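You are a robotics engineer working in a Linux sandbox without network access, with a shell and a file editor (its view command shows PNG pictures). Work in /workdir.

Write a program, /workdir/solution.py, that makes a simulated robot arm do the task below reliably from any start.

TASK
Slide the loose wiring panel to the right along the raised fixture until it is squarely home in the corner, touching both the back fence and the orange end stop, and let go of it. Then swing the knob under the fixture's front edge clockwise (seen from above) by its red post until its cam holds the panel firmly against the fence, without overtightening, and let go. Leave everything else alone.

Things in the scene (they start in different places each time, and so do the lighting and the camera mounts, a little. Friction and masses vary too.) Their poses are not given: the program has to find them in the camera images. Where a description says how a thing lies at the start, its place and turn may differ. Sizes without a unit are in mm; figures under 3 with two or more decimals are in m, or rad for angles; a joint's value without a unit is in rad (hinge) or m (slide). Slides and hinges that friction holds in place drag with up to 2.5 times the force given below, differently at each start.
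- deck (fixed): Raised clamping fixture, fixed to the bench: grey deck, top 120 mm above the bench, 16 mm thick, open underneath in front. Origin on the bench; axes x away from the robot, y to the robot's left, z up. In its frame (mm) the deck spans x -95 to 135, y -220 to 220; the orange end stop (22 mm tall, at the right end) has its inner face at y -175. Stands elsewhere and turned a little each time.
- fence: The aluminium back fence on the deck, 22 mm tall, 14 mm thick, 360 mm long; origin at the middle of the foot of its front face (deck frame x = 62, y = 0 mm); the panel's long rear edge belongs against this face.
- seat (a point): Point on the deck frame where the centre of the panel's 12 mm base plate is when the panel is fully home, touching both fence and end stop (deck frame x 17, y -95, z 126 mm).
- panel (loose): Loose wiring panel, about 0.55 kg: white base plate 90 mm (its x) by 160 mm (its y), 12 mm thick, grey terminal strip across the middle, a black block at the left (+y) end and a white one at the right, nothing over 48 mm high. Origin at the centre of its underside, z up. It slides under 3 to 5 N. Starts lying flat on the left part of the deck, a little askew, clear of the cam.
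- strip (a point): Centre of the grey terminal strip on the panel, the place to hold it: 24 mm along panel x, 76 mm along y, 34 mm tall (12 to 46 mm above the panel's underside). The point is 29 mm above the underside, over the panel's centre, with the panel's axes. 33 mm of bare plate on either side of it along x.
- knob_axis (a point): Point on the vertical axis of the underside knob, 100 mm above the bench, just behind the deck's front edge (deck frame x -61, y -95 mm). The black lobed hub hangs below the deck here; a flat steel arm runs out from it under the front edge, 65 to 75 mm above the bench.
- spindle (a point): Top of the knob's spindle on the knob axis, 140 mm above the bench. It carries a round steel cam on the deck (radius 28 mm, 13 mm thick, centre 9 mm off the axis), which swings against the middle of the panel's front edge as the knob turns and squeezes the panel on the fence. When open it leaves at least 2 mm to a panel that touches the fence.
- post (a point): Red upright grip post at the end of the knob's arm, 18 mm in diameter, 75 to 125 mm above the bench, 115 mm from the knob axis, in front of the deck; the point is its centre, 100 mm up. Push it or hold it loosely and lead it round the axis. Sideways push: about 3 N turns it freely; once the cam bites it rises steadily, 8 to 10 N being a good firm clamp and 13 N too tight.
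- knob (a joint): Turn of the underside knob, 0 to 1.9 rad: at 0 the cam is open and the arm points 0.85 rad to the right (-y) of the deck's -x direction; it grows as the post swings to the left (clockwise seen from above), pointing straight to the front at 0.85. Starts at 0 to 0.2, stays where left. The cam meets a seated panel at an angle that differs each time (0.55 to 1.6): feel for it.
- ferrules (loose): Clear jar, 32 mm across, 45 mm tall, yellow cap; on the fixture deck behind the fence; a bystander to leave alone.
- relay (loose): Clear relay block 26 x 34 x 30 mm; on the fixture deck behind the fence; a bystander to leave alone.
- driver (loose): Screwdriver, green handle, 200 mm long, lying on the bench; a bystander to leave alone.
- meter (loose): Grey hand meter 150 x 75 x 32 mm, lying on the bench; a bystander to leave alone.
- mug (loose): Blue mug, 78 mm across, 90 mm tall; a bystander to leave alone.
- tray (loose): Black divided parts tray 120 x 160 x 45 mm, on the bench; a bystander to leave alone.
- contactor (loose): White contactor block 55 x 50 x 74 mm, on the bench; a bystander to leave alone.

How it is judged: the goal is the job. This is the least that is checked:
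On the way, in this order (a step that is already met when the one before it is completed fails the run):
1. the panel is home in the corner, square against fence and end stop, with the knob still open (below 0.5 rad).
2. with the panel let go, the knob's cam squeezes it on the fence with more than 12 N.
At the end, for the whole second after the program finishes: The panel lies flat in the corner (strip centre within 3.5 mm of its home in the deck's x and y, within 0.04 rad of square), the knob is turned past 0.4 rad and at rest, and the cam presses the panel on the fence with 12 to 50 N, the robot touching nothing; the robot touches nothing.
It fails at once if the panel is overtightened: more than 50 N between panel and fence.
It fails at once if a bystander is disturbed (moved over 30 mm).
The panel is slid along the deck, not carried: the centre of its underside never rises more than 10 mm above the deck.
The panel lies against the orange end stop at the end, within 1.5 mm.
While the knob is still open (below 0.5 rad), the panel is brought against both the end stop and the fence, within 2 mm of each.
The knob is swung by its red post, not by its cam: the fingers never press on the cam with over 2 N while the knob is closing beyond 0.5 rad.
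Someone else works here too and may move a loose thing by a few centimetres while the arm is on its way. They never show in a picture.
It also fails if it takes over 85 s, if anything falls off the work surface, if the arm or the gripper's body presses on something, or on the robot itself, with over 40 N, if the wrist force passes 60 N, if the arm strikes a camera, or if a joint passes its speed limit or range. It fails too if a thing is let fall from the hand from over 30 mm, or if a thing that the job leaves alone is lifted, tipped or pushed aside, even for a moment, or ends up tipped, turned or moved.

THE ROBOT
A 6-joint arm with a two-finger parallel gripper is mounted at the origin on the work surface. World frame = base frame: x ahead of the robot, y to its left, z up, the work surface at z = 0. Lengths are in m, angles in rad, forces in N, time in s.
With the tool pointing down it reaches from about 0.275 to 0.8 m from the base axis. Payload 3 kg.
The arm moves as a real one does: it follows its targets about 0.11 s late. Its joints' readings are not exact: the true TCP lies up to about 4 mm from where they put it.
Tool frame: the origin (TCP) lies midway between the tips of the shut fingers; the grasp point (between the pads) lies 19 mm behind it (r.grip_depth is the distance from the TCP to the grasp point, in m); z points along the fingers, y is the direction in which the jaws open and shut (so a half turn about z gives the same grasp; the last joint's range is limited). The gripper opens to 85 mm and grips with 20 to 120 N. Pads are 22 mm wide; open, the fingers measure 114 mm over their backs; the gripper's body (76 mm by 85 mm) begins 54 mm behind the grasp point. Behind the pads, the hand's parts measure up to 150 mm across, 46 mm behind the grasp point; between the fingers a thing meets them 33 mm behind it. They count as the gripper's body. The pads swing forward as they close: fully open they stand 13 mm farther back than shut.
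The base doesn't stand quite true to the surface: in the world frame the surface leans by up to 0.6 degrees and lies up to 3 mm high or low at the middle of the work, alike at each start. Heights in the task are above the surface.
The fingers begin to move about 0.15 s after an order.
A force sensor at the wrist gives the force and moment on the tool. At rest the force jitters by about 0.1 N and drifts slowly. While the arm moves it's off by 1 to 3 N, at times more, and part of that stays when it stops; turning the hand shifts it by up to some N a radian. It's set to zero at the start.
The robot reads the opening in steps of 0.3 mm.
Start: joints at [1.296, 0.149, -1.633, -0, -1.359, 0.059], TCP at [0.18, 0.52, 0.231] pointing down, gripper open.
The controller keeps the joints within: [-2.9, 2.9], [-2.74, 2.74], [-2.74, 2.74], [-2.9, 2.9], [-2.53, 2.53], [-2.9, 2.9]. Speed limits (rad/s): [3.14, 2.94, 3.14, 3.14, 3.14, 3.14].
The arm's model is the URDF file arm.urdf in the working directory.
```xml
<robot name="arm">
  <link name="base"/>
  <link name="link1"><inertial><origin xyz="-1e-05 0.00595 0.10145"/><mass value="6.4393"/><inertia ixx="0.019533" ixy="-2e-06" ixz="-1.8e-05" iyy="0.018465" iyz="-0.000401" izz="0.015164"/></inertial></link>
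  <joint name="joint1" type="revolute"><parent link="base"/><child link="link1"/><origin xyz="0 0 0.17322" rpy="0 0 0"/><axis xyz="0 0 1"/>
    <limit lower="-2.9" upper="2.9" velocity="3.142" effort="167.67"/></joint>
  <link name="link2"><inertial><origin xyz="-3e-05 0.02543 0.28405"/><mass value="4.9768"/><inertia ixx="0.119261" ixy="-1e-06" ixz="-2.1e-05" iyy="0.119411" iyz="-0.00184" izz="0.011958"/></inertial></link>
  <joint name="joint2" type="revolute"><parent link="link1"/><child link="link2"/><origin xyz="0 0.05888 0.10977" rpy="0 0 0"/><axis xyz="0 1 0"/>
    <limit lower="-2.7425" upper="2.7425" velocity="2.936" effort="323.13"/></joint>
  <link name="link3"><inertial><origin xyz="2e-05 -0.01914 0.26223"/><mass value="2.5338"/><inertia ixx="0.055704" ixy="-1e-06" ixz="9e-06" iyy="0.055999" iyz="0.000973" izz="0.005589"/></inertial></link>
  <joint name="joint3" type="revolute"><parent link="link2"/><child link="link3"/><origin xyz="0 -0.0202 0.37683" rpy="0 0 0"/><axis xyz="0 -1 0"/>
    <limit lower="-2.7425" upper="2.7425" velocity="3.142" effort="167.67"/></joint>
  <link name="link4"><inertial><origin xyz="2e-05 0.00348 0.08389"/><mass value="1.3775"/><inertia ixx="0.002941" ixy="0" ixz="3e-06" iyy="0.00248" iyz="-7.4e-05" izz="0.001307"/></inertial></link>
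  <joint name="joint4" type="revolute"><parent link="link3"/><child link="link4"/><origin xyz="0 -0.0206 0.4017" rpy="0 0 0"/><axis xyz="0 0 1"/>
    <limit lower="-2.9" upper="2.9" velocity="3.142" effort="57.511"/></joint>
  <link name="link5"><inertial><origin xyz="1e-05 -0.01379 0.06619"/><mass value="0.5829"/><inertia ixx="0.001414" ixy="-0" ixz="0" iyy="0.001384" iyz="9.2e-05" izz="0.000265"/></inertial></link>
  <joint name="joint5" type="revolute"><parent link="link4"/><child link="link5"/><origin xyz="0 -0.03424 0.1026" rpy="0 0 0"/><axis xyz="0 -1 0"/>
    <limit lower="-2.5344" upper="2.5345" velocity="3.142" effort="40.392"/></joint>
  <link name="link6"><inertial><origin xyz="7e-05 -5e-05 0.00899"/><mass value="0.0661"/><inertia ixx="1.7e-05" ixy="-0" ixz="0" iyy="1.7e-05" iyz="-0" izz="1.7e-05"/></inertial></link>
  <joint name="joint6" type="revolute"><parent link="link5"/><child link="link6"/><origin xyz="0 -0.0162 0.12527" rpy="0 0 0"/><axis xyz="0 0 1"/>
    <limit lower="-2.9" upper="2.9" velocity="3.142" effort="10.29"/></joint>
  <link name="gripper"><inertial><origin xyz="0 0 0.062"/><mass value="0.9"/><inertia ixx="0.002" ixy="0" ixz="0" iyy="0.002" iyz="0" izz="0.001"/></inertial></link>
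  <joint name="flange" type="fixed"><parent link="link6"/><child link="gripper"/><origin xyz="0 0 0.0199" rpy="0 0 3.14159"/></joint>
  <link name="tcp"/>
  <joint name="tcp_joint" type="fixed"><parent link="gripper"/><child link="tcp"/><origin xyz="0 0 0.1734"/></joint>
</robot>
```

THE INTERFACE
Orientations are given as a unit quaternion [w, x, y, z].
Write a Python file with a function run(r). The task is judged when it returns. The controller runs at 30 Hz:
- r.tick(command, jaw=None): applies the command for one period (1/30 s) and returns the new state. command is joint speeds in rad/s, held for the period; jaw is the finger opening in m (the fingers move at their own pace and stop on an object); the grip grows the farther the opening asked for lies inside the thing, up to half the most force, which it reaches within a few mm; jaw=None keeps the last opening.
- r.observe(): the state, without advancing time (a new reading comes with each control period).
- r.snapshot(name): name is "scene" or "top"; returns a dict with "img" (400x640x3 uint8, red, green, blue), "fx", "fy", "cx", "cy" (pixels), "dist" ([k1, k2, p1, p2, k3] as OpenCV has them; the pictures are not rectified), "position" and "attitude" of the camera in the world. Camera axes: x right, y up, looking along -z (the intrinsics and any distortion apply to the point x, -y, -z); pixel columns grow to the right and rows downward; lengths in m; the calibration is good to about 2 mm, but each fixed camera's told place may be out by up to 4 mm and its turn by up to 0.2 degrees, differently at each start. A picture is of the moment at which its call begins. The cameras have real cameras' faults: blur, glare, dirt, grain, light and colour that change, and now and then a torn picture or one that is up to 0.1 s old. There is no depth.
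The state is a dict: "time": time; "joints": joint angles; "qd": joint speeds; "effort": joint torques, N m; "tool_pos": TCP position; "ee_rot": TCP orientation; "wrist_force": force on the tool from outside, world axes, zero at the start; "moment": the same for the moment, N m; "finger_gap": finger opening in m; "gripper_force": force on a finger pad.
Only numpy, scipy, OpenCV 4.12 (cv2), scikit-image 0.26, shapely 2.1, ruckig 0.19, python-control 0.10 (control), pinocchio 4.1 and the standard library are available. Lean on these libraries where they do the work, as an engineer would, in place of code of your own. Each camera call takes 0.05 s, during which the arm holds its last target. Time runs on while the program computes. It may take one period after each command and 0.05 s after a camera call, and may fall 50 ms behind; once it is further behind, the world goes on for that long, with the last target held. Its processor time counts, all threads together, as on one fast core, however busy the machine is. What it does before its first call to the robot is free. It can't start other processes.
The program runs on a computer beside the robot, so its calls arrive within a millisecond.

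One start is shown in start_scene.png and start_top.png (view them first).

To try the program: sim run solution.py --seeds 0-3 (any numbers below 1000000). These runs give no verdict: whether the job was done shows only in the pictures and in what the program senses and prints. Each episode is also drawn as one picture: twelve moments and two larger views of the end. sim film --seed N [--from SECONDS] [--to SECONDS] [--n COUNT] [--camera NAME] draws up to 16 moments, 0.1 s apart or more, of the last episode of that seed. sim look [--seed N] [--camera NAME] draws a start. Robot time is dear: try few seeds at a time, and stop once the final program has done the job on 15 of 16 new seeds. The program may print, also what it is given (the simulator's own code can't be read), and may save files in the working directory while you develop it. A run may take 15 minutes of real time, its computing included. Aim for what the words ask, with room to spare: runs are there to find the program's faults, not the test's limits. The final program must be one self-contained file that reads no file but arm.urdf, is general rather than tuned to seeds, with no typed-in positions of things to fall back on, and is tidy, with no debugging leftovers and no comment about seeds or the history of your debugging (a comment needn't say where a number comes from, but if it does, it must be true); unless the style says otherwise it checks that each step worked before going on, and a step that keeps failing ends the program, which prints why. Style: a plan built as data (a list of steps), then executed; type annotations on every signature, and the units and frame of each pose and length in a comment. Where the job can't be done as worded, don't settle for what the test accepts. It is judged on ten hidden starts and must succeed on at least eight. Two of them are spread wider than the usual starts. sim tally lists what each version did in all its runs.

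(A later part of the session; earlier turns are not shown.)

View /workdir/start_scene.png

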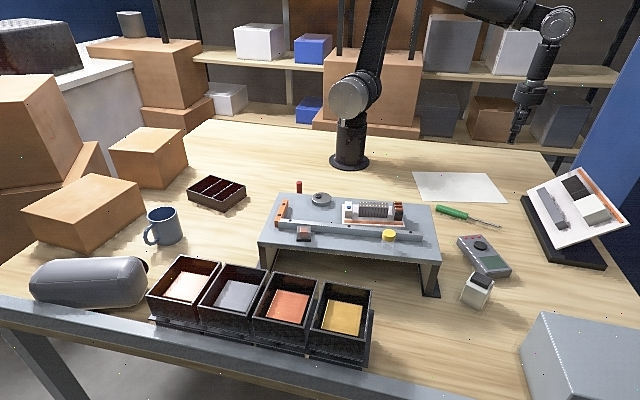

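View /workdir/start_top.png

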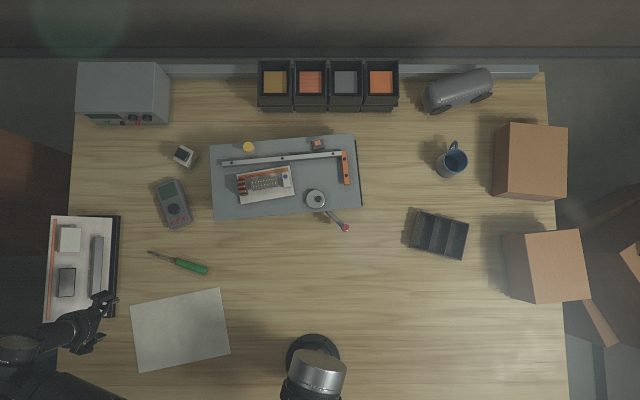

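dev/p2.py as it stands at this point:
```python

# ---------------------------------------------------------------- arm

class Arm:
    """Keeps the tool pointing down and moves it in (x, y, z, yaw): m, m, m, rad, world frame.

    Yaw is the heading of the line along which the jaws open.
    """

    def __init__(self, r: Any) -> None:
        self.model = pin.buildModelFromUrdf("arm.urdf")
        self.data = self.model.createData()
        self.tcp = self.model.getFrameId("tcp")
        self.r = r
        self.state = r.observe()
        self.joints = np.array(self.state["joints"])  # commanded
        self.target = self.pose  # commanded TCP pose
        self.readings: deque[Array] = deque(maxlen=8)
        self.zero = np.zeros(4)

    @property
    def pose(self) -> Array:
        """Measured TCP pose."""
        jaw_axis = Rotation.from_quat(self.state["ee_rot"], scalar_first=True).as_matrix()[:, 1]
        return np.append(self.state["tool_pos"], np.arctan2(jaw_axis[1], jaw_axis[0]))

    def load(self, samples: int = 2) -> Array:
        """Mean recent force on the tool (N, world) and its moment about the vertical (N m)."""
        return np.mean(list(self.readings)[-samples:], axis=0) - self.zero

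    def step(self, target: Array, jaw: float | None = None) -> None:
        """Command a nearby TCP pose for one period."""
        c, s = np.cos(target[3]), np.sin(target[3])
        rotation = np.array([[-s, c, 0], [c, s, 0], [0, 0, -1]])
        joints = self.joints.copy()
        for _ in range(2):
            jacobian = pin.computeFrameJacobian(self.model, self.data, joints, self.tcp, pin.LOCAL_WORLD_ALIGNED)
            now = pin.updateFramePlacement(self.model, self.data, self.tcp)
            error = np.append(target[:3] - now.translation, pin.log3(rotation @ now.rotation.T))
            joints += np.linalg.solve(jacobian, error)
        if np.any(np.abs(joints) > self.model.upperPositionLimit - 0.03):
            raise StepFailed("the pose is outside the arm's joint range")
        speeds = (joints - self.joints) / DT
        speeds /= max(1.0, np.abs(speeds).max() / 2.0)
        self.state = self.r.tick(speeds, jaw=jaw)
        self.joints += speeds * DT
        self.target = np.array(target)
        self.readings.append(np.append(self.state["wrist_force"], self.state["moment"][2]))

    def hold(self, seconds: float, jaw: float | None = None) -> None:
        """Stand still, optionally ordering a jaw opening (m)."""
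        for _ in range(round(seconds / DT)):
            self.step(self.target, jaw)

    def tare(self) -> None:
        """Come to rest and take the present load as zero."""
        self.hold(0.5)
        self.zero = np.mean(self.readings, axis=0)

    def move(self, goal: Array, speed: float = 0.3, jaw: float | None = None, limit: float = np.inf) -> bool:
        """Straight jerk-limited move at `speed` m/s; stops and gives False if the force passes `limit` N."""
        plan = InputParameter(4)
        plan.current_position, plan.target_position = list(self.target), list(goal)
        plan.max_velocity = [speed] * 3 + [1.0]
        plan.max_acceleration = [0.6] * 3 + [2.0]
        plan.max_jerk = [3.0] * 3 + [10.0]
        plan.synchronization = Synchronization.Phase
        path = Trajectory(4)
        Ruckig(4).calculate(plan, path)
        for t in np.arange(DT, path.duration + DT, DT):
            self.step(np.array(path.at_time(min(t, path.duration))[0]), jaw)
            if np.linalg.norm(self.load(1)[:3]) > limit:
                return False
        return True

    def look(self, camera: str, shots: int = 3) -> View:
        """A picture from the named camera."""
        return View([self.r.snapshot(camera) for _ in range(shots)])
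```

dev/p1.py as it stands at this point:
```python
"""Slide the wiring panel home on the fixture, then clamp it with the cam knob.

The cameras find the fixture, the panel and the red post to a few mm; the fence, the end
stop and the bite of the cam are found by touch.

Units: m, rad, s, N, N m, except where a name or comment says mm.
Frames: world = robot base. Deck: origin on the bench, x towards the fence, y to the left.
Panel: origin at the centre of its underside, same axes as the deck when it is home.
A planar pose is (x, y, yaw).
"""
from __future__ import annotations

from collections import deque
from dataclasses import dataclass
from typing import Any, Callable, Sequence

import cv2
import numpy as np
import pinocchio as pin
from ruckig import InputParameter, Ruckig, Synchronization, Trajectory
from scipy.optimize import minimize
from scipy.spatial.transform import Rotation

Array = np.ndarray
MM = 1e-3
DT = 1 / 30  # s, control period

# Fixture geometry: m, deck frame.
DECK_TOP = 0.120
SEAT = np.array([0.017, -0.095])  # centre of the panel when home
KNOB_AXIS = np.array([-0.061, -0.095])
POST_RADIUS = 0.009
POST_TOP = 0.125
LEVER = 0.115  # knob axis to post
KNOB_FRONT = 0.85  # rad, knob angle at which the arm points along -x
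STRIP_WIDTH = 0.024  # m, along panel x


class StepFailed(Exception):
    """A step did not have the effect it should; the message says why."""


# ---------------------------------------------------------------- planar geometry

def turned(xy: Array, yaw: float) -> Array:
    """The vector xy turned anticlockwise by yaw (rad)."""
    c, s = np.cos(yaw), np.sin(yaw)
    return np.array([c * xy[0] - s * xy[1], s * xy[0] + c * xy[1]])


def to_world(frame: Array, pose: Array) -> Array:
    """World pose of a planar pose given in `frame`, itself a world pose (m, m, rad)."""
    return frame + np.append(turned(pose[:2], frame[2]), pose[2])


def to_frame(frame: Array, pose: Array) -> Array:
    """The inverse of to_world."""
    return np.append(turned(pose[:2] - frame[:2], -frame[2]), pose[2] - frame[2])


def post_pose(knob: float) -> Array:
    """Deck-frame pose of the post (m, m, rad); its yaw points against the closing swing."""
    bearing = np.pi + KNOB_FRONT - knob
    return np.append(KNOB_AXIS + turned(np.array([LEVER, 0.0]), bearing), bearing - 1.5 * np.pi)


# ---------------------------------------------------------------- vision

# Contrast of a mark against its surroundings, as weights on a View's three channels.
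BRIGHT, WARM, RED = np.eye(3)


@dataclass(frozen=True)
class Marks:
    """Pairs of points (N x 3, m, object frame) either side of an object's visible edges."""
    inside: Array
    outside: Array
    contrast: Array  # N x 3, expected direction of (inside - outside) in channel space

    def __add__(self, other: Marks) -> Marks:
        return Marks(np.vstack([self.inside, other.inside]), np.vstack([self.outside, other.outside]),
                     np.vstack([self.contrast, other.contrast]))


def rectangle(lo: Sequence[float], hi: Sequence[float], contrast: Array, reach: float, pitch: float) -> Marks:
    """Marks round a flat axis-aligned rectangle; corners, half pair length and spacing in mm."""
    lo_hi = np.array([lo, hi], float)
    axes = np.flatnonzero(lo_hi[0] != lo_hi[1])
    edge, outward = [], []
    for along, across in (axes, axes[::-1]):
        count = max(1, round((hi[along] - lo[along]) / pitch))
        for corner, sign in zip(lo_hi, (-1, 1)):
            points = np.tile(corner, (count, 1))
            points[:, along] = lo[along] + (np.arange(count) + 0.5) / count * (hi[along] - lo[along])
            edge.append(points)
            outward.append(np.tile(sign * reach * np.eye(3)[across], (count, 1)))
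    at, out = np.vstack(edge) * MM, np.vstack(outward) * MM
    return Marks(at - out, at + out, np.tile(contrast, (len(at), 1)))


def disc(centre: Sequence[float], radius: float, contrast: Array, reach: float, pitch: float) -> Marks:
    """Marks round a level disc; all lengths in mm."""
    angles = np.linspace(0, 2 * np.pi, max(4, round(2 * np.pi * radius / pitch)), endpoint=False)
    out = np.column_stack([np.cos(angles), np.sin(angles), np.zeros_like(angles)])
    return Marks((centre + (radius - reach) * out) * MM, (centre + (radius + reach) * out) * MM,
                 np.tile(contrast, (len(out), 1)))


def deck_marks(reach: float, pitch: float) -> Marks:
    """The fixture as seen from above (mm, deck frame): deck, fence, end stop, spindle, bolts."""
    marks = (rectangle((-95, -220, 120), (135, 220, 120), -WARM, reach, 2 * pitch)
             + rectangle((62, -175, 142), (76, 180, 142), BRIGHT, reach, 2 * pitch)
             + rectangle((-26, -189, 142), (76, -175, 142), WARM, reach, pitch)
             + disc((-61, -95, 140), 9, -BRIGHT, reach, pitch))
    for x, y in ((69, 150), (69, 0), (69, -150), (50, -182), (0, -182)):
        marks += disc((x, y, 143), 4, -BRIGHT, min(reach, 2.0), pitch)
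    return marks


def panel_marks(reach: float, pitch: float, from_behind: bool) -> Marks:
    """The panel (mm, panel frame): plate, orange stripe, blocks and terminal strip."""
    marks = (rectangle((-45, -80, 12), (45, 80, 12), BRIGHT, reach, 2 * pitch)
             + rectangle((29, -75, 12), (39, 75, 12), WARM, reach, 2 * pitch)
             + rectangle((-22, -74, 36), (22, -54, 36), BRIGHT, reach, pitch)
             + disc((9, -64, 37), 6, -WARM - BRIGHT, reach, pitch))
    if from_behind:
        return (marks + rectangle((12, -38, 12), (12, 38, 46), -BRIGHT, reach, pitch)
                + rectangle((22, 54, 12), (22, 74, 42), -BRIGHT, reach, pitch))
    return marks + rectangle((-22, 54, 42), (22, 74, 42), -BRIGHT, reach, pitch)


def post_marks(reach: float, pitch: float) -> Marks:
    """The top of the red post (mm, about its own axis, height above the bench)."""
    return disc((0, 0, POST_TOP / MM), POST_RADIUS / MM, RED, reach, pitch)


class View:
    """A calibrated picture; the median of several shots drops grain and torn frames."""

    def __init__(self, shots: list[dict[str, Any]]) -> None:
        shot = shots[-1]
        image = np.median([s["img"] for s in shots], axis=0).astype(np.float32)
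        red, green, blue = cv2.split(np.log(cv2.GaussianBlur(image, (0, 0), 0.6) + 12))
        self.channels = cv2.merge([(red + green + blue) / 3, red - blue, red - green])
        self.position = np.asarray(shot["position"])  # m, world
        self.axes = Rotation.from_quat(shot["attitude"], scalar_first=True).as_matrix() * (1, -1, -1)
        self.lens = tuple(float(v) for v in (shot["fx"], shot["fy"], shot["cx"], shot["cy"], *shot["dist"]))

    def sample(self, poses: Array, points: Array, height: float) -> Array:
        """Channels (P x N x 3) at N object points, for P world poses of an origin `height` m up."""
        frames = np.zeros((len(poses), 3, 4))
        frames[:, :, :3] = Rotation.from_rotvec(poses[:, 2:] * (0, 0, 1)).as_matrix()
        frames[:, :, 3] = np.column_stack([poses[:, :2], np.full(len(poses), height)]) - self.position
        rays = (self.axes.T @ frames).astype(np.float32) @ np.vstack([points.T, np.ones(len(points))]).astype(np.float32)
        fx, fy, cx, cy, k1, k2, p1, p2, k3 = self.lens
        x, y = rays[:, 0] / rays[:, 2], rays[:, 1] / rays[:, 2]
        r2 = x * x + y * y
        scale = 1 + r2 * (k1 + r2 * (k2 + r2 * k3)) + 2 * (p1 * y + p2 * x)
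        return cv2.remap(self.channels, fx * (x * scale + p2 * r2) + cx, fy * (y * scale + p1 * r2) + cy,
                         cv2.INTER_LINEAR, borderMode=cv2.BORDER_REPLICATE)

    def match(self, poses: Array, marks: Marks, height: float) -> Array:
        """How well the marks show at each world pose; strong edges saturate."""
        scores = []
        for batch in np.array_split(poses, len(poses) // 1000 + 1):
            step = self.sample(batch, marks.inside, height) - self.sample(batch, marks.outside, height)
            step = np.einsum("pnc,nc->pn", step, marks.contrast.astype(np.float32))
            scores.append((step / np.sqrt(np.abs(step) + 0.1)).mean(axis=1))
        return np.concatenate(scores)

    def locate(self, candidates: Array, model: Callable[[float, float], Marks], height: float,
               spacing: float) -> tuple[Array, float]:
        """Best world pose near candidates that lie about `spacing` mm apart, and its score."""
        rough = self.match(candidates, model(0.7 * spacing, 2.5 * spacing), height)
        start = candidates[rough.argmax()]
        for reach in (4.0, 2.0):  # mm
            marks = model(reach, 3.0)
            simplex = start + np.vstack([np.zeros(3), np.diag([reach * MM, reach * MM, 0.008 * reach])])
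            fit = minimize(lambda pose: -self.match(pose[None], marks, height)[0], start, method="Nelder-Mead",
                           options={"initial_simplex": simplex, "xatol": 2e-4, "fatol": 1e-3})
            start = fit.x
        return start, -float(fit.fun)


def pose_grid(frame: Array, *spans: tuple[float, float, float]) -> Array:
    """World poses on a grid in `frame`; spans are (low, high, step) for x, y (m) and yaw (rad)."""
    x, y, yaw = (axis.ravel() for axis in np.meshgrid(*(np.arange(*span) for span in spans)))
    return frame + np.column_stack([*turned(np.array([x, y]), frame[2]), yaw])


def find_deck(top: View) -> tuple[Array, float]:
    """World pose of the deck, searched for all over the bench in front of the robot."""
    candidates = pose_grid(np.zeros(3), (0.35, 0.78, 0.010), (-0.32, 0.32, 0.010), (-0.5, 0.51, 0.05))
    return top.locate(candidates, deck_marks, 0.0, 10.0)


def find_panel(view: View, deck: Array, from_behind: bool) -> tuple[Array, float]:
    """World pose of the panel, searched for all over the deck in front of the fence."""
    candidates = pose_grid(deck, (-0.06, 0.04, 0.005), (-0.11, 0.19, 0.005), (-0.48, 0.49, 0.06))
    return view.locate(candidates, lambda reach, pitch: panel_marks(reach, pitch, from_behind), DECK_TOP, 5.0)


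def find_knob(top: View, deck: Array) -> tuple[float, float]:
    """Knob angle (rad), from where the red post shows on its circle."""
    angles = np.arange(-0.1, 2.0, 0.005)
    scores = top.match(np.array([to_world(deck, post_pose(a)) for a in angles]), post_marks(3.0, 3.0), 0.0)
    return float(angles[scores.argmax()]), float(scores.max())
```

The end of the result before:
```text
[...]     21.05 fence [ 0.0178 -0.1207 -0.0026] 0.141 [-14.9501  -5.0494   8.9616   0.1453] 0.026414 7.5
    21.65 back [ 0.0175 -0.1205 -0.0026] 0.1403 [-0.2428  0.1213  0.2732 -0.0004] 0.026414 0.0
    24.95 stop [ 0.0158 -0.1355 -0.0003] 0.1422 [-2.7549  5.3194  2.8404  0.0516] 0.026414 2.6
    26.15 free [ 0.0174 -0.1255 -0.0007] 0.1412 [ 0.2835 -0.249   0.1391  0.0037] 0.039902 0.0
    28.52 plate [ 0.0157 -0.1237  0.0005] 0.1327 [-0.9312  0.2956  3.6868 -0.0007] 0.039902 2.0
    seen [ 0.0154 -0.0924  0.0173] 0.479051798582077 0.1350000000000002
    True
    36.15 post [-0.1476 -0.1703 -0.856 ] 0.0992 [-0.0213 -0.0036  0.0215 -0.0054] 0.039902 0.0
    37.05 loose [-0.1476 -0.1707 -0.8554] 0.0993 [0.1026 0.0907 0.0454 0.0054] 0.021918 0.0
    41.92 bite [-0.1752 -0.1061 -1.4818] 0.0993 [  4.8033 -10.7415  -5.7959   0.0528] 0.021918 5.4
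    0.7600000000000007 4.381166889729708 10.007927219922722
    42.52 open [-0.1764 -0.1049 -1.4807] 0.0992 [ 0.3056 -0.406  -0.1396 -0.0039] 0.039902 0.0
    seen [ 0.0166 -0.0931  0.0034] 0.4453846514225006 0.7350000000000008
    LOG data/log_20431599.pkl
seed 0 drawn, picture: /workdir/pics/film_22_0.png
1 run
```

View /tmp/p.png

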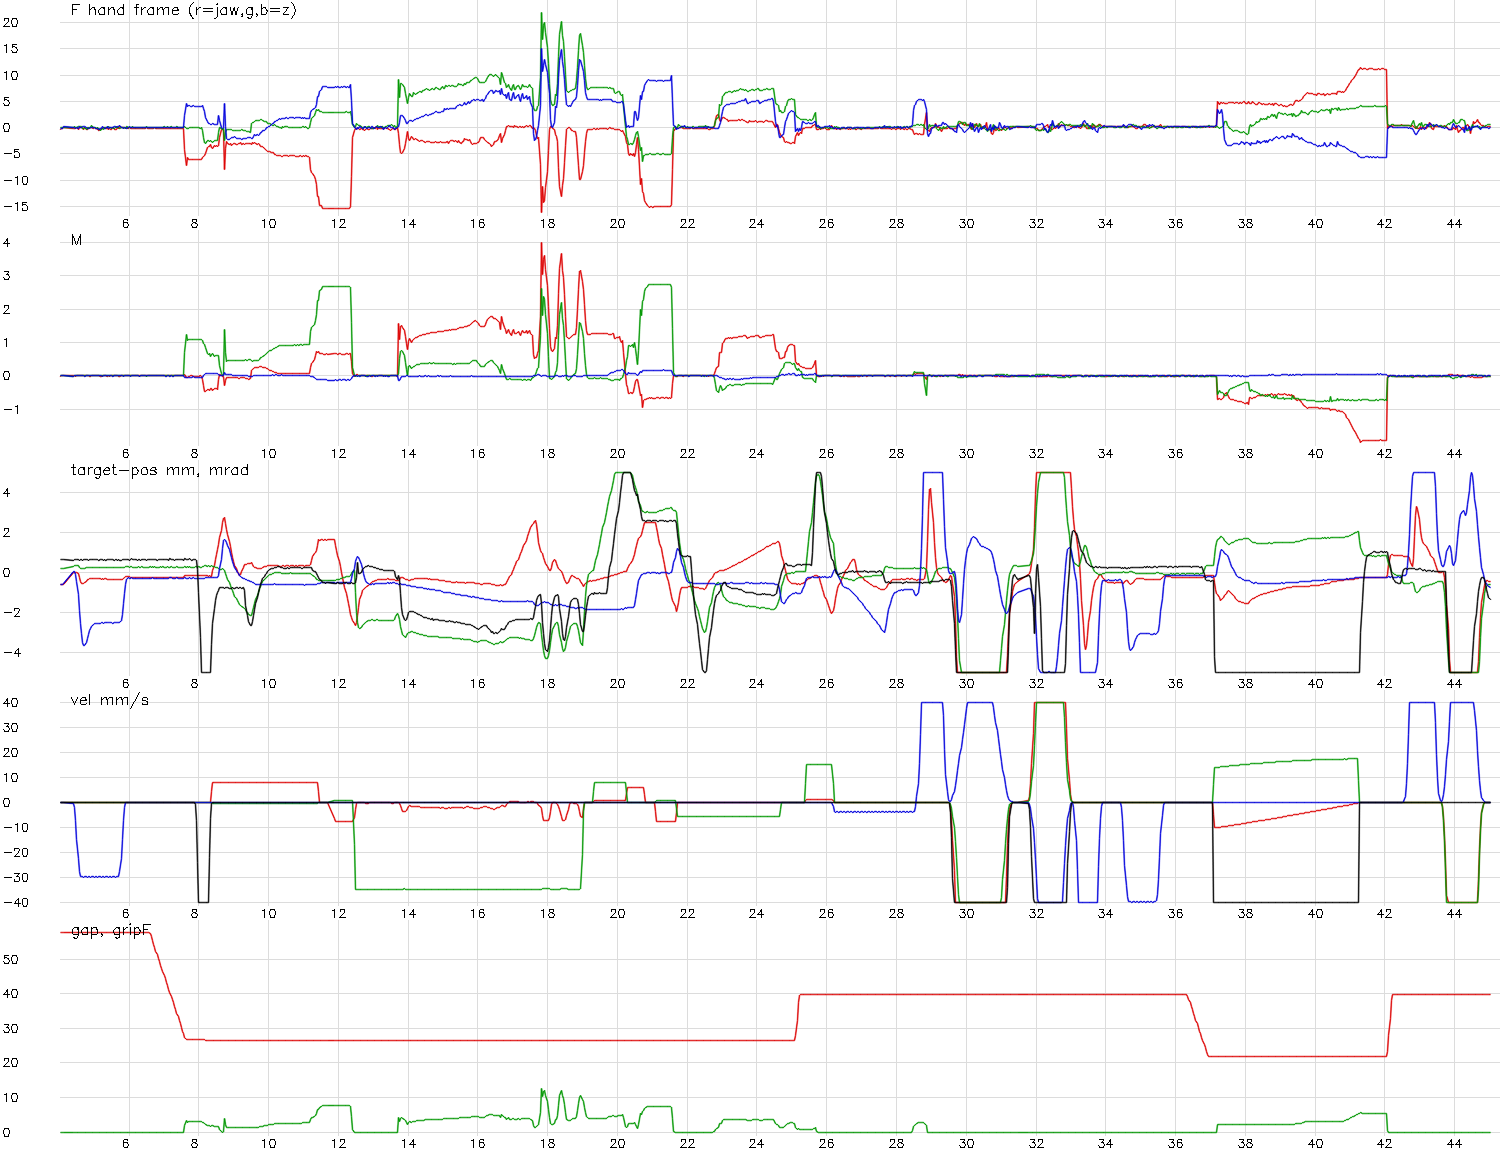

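```bash
cd /workdir; python - <<'E'
s=open('dev/p2.py').read()
s=s.replace('''            if np.linalg.norm(self.load(1)[:3]) > limit:
                return False
        return True
''','''            if np.linalg.norm(self.load(1)) > limit:
                self.move(self.pose)
                return False
        return True

    def press(self, direction: Array, speed: float, force: float, travel: float) -> bool:
        """Creep along a level unit vector (world) until resisted by `force` N; False after `travel` m."""
        for _ in range(round(travel / (speed * DT))):
            if -self.load(3)[:2] @ direction > force:
                self.hold(0.3)
                return True
            self.step(self.target + np.append(direction * speed * DT, (0, 0)))
        return False

    def close_gently(self, jaw: float) -> None:
        """Narrow the jaws to `jaw` m at 30 mm/s, so that they nudge what they meet rather than knock it."""
        for opening in np.arange(self.state["finger_gap"], jaw, -0.03 * DT):
            self.step(self.target, opening)
        self.hold(0.35, jaw)
''')
s=s.replace('''        """Mean recent force on the tool (N, world) and its moment about the vertical (N m)."""''','''        """Mean of the latest readings of the force on the tool (N, world)."""''')
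s=s.replace('samples: int = 2','samples: int').replace('self.zero = np.zeros(4)','self.zero = np.zeros(3)')
s=s.replace('np.append(self.state["wrist_force"], self.state["moment"][2])','np.array(self.state["wrist_force"])')
s=s.replace('''    def look(self, camera: str, shots: int = 3) -> View:
        """A picture from the named camera."""
        return View([self.r.snapshot(camera) for _ in range(shots)])''','''    def look(self, camera: str) -> View:
        """A picture from the named camera."""
        return View([self.r.snapshot(camera) for _ in range(3)])''')
open('dev/p2.py','w').write(s)
E
cat > dev/p3.py <<'E'


# ---------------------------------------------------------------- the job
#
# The joints stick over a few mm, so a rigid grip would either carry the panel or grind it
# into the deck. The fingers therefore straddle the strip loosely and only push: the front
# pad on the strip towards the fence, the fingers' sides on the white block towards the stop.

# TCP heights: m above the bench.
TRAVEL_Z = 0.210
HOVER_Z = 0.180  # just clear of the panel's parts
STRIP_Z = 0.141  # fingertips between the plate and the top of the white block
POST_Z = 0.101
LOOKOUT = np.array([0.25, -0.25, 0.26, -0.7])  # TCP pose (world) that hides nothing from the cameras

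# Jaw openings: m.
STRIP_OPEN, STRIP_LOOSE, STRIP_CLEAR = 0.058, 0.0265, 0.031
POST_OPEN, POST_LOOSE, POST_CLEAR = 0.038, 0.022, 0.030

# Where the TCP is (m, deck frame) when the loose fingers hold the panel home: the white
# block's face is 54 mm right of the panel's centre and a pad is 22 mm wide.
HAND_HOME = SEAT + ((STRIP_LOOSE - STRIP_WIDTH) / 2, -0.054 + 0.011)
SIGHT_ERROR = 0.014  # m, most by which camera and arm may disagree

# Forces: N.
FENCE_PRESS = 13.0
STOP_PRESS = 9.0  # on top of the drag of sliding
CLAMP_RISE = 5.3  # on the post, on top of the knob's free drag
POST_LIMIT = 14.5  # on the post, whatever the drag


@dataclass
class Job:
    """The arm and what is known of the scene. Poses are (m, m, rad), world frame."""
    arm: Arm
    deck: Array = field(default_factory=lambda: np.zeros(3))
    panel: Array = field(default_factory=lambda: np.zeros(3))
    panel_from_behind: Array = field(default_factory=lambda: np.zeros(3))  # as the scene camera has it
    knob: float = 0.0  # rad
    felt_offset: Array = field(default_factory=lambda: np.zeros(3))  # deck frame, as felt minus as seen

    def hand_at(self, pose: Array, height: float) -> Array:
        """World TCP pose for a planar pose in the deck frame and a height (m)."""
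        return np.insert(to_world(self.deck, pose + self.felt_offset), 2, height)

    def hand_on_deck(self) -> Array:
        """Measured planar pose of the TCP in the deck frame as seen."""
        return to_frame(self.deck, np.delete(self.arm.pose, 2))

    def along(self, x: float, y: float) -> Array:
        """A deck-frame vector in world axes."""
        return turned(np.array([x, y]), self.deck[2])


def require(condition: bool, reason: str) -> None:
    """Fail the present step unless the condition holds."""
    if not condition:
        raise StepFailed(reason)


def survey(job: Job) -> None:
    """Find deck, panel and knob from above, and note how the scene camera sees the panel."""
    top, scene = job.arm.look("top"), job.arm.look("scene")
    job.deck, score = find_deck(top)
    require(score > 0.2, f"the fixture does not show (score {score:.2f})")
    job.panel, score = find_panel(top, job.deck, from_behind=False)
    require(score > 0.15, f"the panel does not show on the deck (score {score:.2f})")
    job.knob, score = find_knob(top, job.deck)
    require(score > 0.2, f"the red post does not show (score {score:.2f})")
    nearby = pose_grid(job.panel, (-0.021, 0.022, 0.003), (-0.015, 0.016, 0.003), (-0.06, 0.07, 0.02))
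    job.panel_from_behind, _ = scene.locate(nearby, partial(panel_marks, from_behind=True), DECK_TOP, 3.0)


def panel_shift(job: Job) -> Array | None:
    """How the panel's world pose has changed, by the scene camera, which sees under the hand."""
    scene = job.arm.look("scene")
    pose, score = find_panel(scene, job.deck, from_behind=True)
    unmoved = scene.match(job.panel_from_behind[None], panel_marks(2.0, 3.0, True), DECK_TOP)[0]
    shift = pose - job.panel_from_behind
    if score < max(1.25 * unmoved, 0.15) or (np.hypot(*shift[:2]) < 0.005 and abs(shift[2]) < 0.06):
        return None
    return shift


def withdraw(job: Job) -> None:
    """Lift straight up and stand where the cameras see the whole fixture."""
    arm = job.arm
    arm.move(np.array([*arm.target[:2], max(arm.target[2], TRAVEL_Z), arm.target[3]]), 0.15)
    arm.move(LOOKOUT)
    arm.hold(0.2)


def straddle_strip(job: Job) -> None:
    """Put a finger on either side of the strip, following the panel if someone has moved it."""
    arm = job.arm
    require(job.knob < 0.45, f"the knob is not open ({job.knob:.2f} rad)")
    job.felt_offset = np.zeros(3)
    arm.move(np.insert(job.panel, 2, TRAVEL_Z), jaw=STRIP_OPEN)
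    for _ in range(3):
        arm.move(np.insert(job.panel, 2, HOVER_Z))
        arm.tare()
        shift = panel_shift(job)
        if shift is None:
            break
        print(f"the panel has been moved by {np.hypot(*shift[:2]) / MM:.0f} mm")
        job.panel, job.panel_from_behind = job.panel + shift, job.panel_from_behind + shift
    require(shift is None, "the panel keeps moving")
    require(arm.move(np.insert(job.panel, 2, STRIP_Z), 0.025, limit=6.0), "a finger landed on something")
    arm.tare()
    arm.close_gently(STRIP_WIDTH - 0.001)
    require(arm.state["gripper_force"] > 2.0, "the strip is not between the fingers")
    arm.hold(0.3, STRIP_LOOSE)


def push_to_fence(job: Job) -> None:
    """Square the panel and push it back until the fence is felt."""
    arm = job.arm
    arm.move(np.append(arm.target[:3], job.deck[2]))
    travel = HAND_HOME[0] - job.hand_on_deck()[0] + SIGHT_ERROR + 0.005
    require(arm.press(job.along(1, 0), 0.008, FENCE_PRESS, travel), "the fence was not felt")
    job.felt_offset[0] = job.hand_on_deck()[0] - HAND_HOME[0]
    require(abs(job.felt_offset[0]) < SIGHT_ERROR, "the panel stopped short of the fence")


def slide_to_stop(job: Job) -> None:
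    """Slide the panel along the fence, behind the open cam, until the end stop is felt."""
    arm = job.arm
    lane = HAND_HOME[0] - 0.0005  # m, deck x: just off the fence
    arm.move(job.hand_at(np.array([lane, job.hand_on_deck()[1], 0]), STRIP_Z))
    near_home = job.hand_at(np.array([lane, HAND_HOME[1] + SIGHT_ERROR, 0]), STRIP_Z)
    require(arm.move(near_home, 0.04, limit=32.0), "the panel jammed on its way along the fence")
    drag = float(np.clip(arm.load(8)[:2] @ job.along(0, 1), 6.0, 13.0))
    require(arm.press(job.along(0, -1), 0.006, drag + STOP_PRESS, 2 * SIGHT_ERROR + 0.004),
            "the end stop was not felt")
    job.felt_offset[1] = job.hand_on_deck()[1] - HAND_HOME[1]


def seat_and_let_go(job: Job) -> None:
    """Come off the block, press the panel on the fence once more, and open the fingers."""
    arm = job.arm
    arm.hold(0.2, STRIP_CLEAR)
    arm.move(job.hand_at(np.array([HAND_HOME[0], HAND_HOME[1] + 0.012, 0]), STRIP_Z), 0.03)
    arm.hold(0.5)
    require(arm.press(job.along(1, 0), 0.005, FENCE_PRESS, 0.012), "the fence was not felt in the corner")
    arm.hold(0.5, STRIP_CLEAR + 0.012)


def check_home(job: Job) -> None:
    """From the lookout, see that the panel lies square in the corner."""
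    withdraw(job)
    survey(job)
    x, y, yaw = to_frame(job.deck, job.panel) - np.append(SEAT, 0)
    found = f"the panel is {-x / MM:.1f} mm from the fence, {y / MM:.1f} mm from the stop, {yaw:.3f} rad askew"
    require(abs(x) < 0.002 and abs(y) < 0.002 and abs(yaw) < 0.025, found)
    print(f"{found}; the knob is at {job.knob:.2f} rad")


def straddle_post(job: Job) -> None:
    """Take the red post loosely between the pads, which face along its swing."""
    arm, pose = job.arm, post_pose(job.knob)
    arm.move(job.hand_at(pose, TRAVEL_Z), jaw=POST_OPEN)
    arm.move(job.hand_at(pose, POST_TOP + 0.015))
    arm.tare()
    require(arm.move(job.hand_at(pose, POST_Z), 0.03, limit=6.0), "a finger landed on something")
    arm.tare()
    arm.close_gently(POST_LOOSE)
    require(panel_shift(job) is None, "the panel has been moved out of the corner")


def swing_knob(job: Job) -> None:
    """Lead the post round until the push rises by CLAMP_RISE over the free drag, then let go.

    The drag is taken from a little way back along the swing, which also cancels the
    sensor's drift as the hand turns.
    """
    arm, start = job.arm, job.knob
    angles: list[float] = []
    pushes: list[float] = []
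    drag, push = np.inf, 0.0
    while push < min(drag + CLAMP_RISE, POST_LIMIT):
        require(job.knob < 1.88, "the cam did not bite")
        job.knob += (0.05 if push > drag + 1.5 else 0.18) * DT
        arm.step(job.hand_at(post_pose(job.knob), POST_Z))
        push = float(arm.load(4)[:2] @ turned(np.array([1.0, 0.0]), arm.pose[3]))
        if job.knob > start + 0.07:
            angles.append(job.knob)
            pushes.append(push)
            back = job.knob - np.array(angles)
            drag = float(np.median(np.array(pushes)[(back < 0.5) & (back >= min(0.2, back[0] / 2))]))
            require(back[0] < 0.15 or drag > 1.0, "the post is not being led")
    arm.hold(0.4)
    push = float(arm.load(6)[:2] @ turned(np.array([1.0, 0.0]), arm.pose[3]))
    arm.move(job.hand_at(post_pose(job.knob - 0.035), POST_Z), jaw=POST_CLEAR)
    arm.hold(0.3)
    print(f"the post took {push:.1f} N at {job.knob:.2f} rad; its free drag was {drag:.1f} N")
    require(job.knob > 0.5 and push > drag + 4.0, "the knob was stopped by something other than the cam's bite")


def check_clamped(job: Job) -> None:
    """See that the panel is still home and that the knob has stayed where it was left."""
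    left_at = job.knob
    check_home(job)
    require(job.knob > left_at - 0.1, f"the knob is at {job.knob:.2f} rad, not {left_at:.2f}")


@dataclass(frozen=True)
class Step:
    """One entry of the plan. On failure the arm withdraws and goes back to `retry_from`, if any."""
    action: Callable[[Job], None]
    retry_from: Callable[[Job], None] | None


PLAN = [
    Step(survey, retry_from=survey),
    Step(straddle_strip, retry_from=survey),
    Step(push_to_fence, retry_from=survey),
    Step(slide_to_stop, retry_from=survey),
    Step(seat_and_let_go, retry_from=survey),
    Step(check_home, retry_from=survey),
    Step(straddle_post, retry_from=check_home),
    Step(swing_knob, retry_from=check_home),
    Step(check_clamped, retry_from=None),
]
ATTEMPTS = 3  # per step
LAST_RETRY = 62.0  # s; later than this there is no time to start over


def run(r: Any) -> None:
    """Work through PLAN, going back over steps that fail."""
    job = Job(Arm(r))
    actions = [step.action for step in PLAN]
    failures = [0] * len(PLAN)
    index = 0
    while index < len(PLAN):
        step = PLAN[index]
        try:
            step.action(job)
            index += 1
        except StepFailed as reason:
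            print(f"{step.action.__name__} failed: {reason}")
            failures[index] += 1
            job.arm.hold(0.4, min(job.arm.state["finger_gap"] + 0.010, STRIP_OPEN))
            withdraw(job)
            if step.retry_from is None or failures[index] >= ATTEMPTS or job.arm.state["time"] > LAST_RETRY:
                print(f"giving up: {reason}")
                return
            index = actions.index(step.retry_from)
    print("done: the panel is home and clamped")
E
python - <<'E'
s=open('/workdir/dev/p1.py').read()
s=s.replace('from dataclasses import dataclass\n','from dataclasses import dataclass, field\nfrom functools import partial\n')
s=s.replace('lambda reach, pitch: panel_marks(reach, pitch, from_behind)','partial(panel_marks, from_behind=from_behind)')
open('/workdir/dev/p1.py','w').write(s)
E
cat dev/p1.py dev/p2.py dev/p3.py > solution.py
cat > dev/trace.py <<'E'

def _wrap(f):
    import functools
    @functools.wraps(f)
    def g(job):
        try: f(job)
        finally:
            a=job.arm
            if a.readings: print(f"  [{a.state['time']:.1f} {f.__name__}]",(job.hand_on_deck()*1e3).round(1),np.r_[turned(a.load(3)[:2],-job.deck[2]),a.load(3)[2]].round(1),'off',(job.felt_offset*1e3).round(1))
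            else: print('  deck',job.deck.round(3),'panel',(to_frame(job.deck,job.panel)*1e3).round(0),'knob',round(job.knob,2))
    return g
np.set_printoptions(suppress=True)
_w={s.action:_wrap(s.action) for s in PLAN}
PLAN=[Step(_w[s.action],_w.get(s.retry_from)) for s in PLAN]
E
cat solution.py dev/trace.py dev/log.py > dev/x.py; sim run dev/x.py --seeds 0-2;python dev/pl.py $(ls -t data/log*|head -1) 4 100
```

View /tmp/p.png

```text
seed 0: ran (62.61 s, 1.66 s of it while the program computed)
  peaks (forces smoothed over 0.04 s; joint_speed as a share of its limit): {'wrist_N': 25.48, 'joint_speed': 0.52}
  printed:
      deck [ 0.564 -0.007 -0.064] panel [ -6. 104.  31.] knob 0.14
      [8.2 straddle_strip] [ -5.6 103.7  30.5] [-0.1  0.1 -0.1] off [0. 0. 0.]
      [12.1 push_to_fence] [ 17.  104.2   0.7] [-17.4   2.4   9.3] off [-1.2  0.   0. ]
      [19.9 slide_to_stop] [  17.4 -129.3    2.6] [-10.9  17.1  11.5] off [-1.2  8.7  0. ]
      [22.9 seat_and_let_go] [  21.4 -117.5   -0.6] [-0.   0.3 -0. ] off [-1.2  8.7  0. ]
      [25.9 check_home] [-297.7 -262.5 -635.8] [0.3 0.  0.1] off [-1.2  8.7  0. ]
    check_home failed: the panel is 1.2 mm from the fence, 7.1 mm from the stop, 0.009 rad askew
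      [27.0 survey] [-298.3 -262.7 -636.4] [ 0.3 -0.   0.1] off [-1.2  8.7  0. ]
      [34.8 straddle_strip] [ 16.  -87.7   6.7] [ 0.1  0.  -0.1] off [0. 0. 0.]
      [36.0 push_to_fence] [ 17.3 -87.6  -0.4] [-18.1   5.9   6.9] off [-1.  0.  0.]
      [40.5 slide_to_stop] [  17.3 -137.1    3.4] [-9.4 15.6  3.4] off [-1.   0.9  0. ]
      [43.5 seat_and_let_go] [  21.4 -125.    -0.4] [-0.1  0.2 -0.3] off [-1.   0.9  0. ]
    the panel is 0.7 mm from the fence, 1.0 mm from the stop, 0.003 rad askew; the knob is at 0.14 rad
      [46.4 check_home] [-297.9 -262.9 -635.3] [ 0.3  0.1 -0.2] off [-1.   0.9  0. ]
      [52.6 straddle_post] [-148.4 -169.6 -860.7] [ 2.8 -2.5  0.2] off [-1.   0.9  0. ]
    the post took 10.1 N at 0.73 rad; its free drag was 4.6 N
      [57.8 swing_knob] [ -177.2  -111.  -1414.3] [ 0.1 -0.4  0. ] off [-1.   0.9  0. ]
    the panel is 0.6 mm from the fence, 1.0 mm from the stop, 0.002 rad askew; the knob is at 0.73 rad
      [60.7 check_clamped] [-298.5 -262.7 -636.7] [ 0.1 -0.  -0.1] off [-1.   0.9  0. ]
    done: the panel is home and clamped
    LOG data/log_20696759.pkl
seed 1: ran (68.21 s, 1.99 s of it while the program computed)
  peaks (forces smoothed over 0.04 s; joint_speed as a share of its limit): {'wrist_N': 23.47, 'joint_speed': 0.61}
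  printed:
      deck [0.553 0.152 0.184] panel [ -7.  76. -26.] knob 0.03
      [8.0 straddle_strip] [ -5.9  76.2 -26.8] [ 0.   0.  -0.1] off [0. 0. 0.]
      [12.9 push_to_fence] [23.6 76.5  0.8] [-18.3   2.6  11. ] off [5.4 0.  0. ]
      [19.6 slide_to_stop] [  23.2 -127.3    2.9] [-15.1  14.3   6.8] off [ 5.4 10.7  0. ]
      [22.7 seat_and_let_go] [  28.1 -115.5   -0. ] [-0.  -0.1 -0.1] off [ 5.4 10.7  0. ]
      [25.7 check_home] [-370.9 -338.6 -883.4] [ 0.1 -0.2 -0.2] off [ 5.4 10.7  0. ]
    check_home failed: the panel is 0.8 mm from the fence, 14.7 mm from the stop, 0.000 rad askew
      [27.0 survey] [-371.8 -339.  -884.8] [-0.  -0.1 -0. ] off [ 5.4 10.7  0. ]
      [34.9 straddle_strip] [ 17.1 -80.7   0.4] [ 0.  -0.1 -0.2] off [0. 0. 0.]
      [36.5 push_to_fence] [ 23.2 -80.7   0.3] [-17.4   3.2   7.3] off [5. 0. 0.]
      [42.0 slide_to_stop] [  23.  -141.8    1.7] [-9.6 17.2  6.4] off [ 5.  -3.8  0. ]
      [45.0 seat_and_let_go] [  27.2 -129.8   -0.1] [-0.  -0.1 -0.2] off [ 5.  -3.8  0. ]
    the panel is 0.8 mm from the fence, 1.6 mm from the stop, -0.001 rad askew; the knob is at 0.03 rad
      [48.1 check_home] [-371.2 -338.7 -884.1] [ 0.  -0.1  0. ] off [ 5.  -3.8  0. ]
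      [54.4 straddle_post] [-133.7 -183.5 -750.5] [ 1.6 -0.4 -0.3] off [ 5.  -3.8  0. ]
    the post took 11.3 N at 1.19 rad; its free drag was 5.4 N
      [63.0 swing_knob] [ -165.1   -63.7 -1877. ] [-0.3  0.  -0.3] off [ 5.  -3.8  0. ]
    the panel is 0.5 mm from the fence, 1.7 mm from the stop, -0.001 rad askew; the knob is at 1.16 rad
      [66.2 check_clamped] [-372.2 -338.9 -885.2] [-0.1 -0.1 -0.2] off [ 5.  -3.8  0. ]
    done: the panel is home and clamped
    LOG data/log_20707638.pkl
seed 2: ran (65.53 s, 1.88 s of it while the program computed)
  peaks (forces smoothed over 0.04 s; joint_speed as a share of its limit): {'wrist_N': 35.95, 'joint_speed': 0.43}
  printed:
      deck [ 0.587 -0.097  0.002] panel [ -1.  72. -66.] knob 0.2
      [8.6 straddle_strip] [ -1.2  71.9 -65.7] [-0.1  0.1 -0.2] off [0. 0. 0.]
      [11.9 push_to_fence] [15.6 72.2  1.3] [-18.2   5.7   8.2] off [-2.7  0.   0. ]
      [17.7 slide_to_stop] [  15.  -121.9    3.8] [-13.   21.8  17.7] off [-2.7 16.1  0. ]
      [20.7 seat_and_let_go] [  19.3 -110.5   -0.1] [-0.1  0.3 -0.1] off [-2.7 16.1  0. ]
      [23.7 check_home] [-336.6 -151.5 -703. ] [-0.1  0.2  0.1] off [-2.7 16.1  0. ]
    check_home failed: the panel is 1.1 mm from the fence, 13.7 mm from the stop, 0.013 rad askew
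      [25.0 survey] [-337.1 -151.3 -704.2] [-0.1  0.1  0.2] off [-2.7 16.1  0. ]
      [33.0 straddle_strip] [ 15.  -80.8  12.3] [-8.9  3.2  2.5] off [0. 0. 0.]
      [34.1 push_to_fence] [ 15.1 -80.9   0.5] [-22.7   5.7  12.7] off [-3.1  0.   0. ]
      [38.7 slide_to_stop] [  14.9 -135.4    2.8] [-11.6  16.9   4.8] off [-3.1  2.6  0. ]
      [41.7 seat_and_let_go] [  19.  -124.1   -0.6] [ 0.1 -0.  -0.2] off [-3.1  2.6  0. ]
    the panel is 0.6 mm from the fence, 0.7 mm from the stop, 0.002 rad askew; the knob is at 0.21 rad
      [44.7 check_home] [-336.8 -152.6 -702.2] [ 0.   0.1 -0.1] off [-3.1  2.6  0. ]
      [51.0 straddle_post] [-155.7 -162.3 -929.9] [ 2.8 -4.5  0.8] off [-3.1  2.6  0. ]
    the post took 11.9 N at 1.45 rad; its free drag was 5.7 N
      [59.9 swing_knob] [ -160.6   -30.1 -2134.7] [-0.2 -0.1 -0.1] off [-3.1  2.6  0. ]
    the panel is 0.4 mm from the fence, 0.8 mm from the stop, 0.002 rad askew; the knob is at 1.42 rad
      [63.5 check_clamped] [-336.8 -152.5 -703.6] [ 0.1 -0.2 -0.2] off [-3.1  2.6  0. ]
    done: the panel is home and clamped
    LOG data/log_20698746.pkl
seed 0 drawn, picture: /workdir/pics/film_25_0.png
seed 1 drawn, picture: /workdir/pics/film_25_1.png
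seed 2 drawn, picture: /workdir/pics/film_25_2.png
3 run
```

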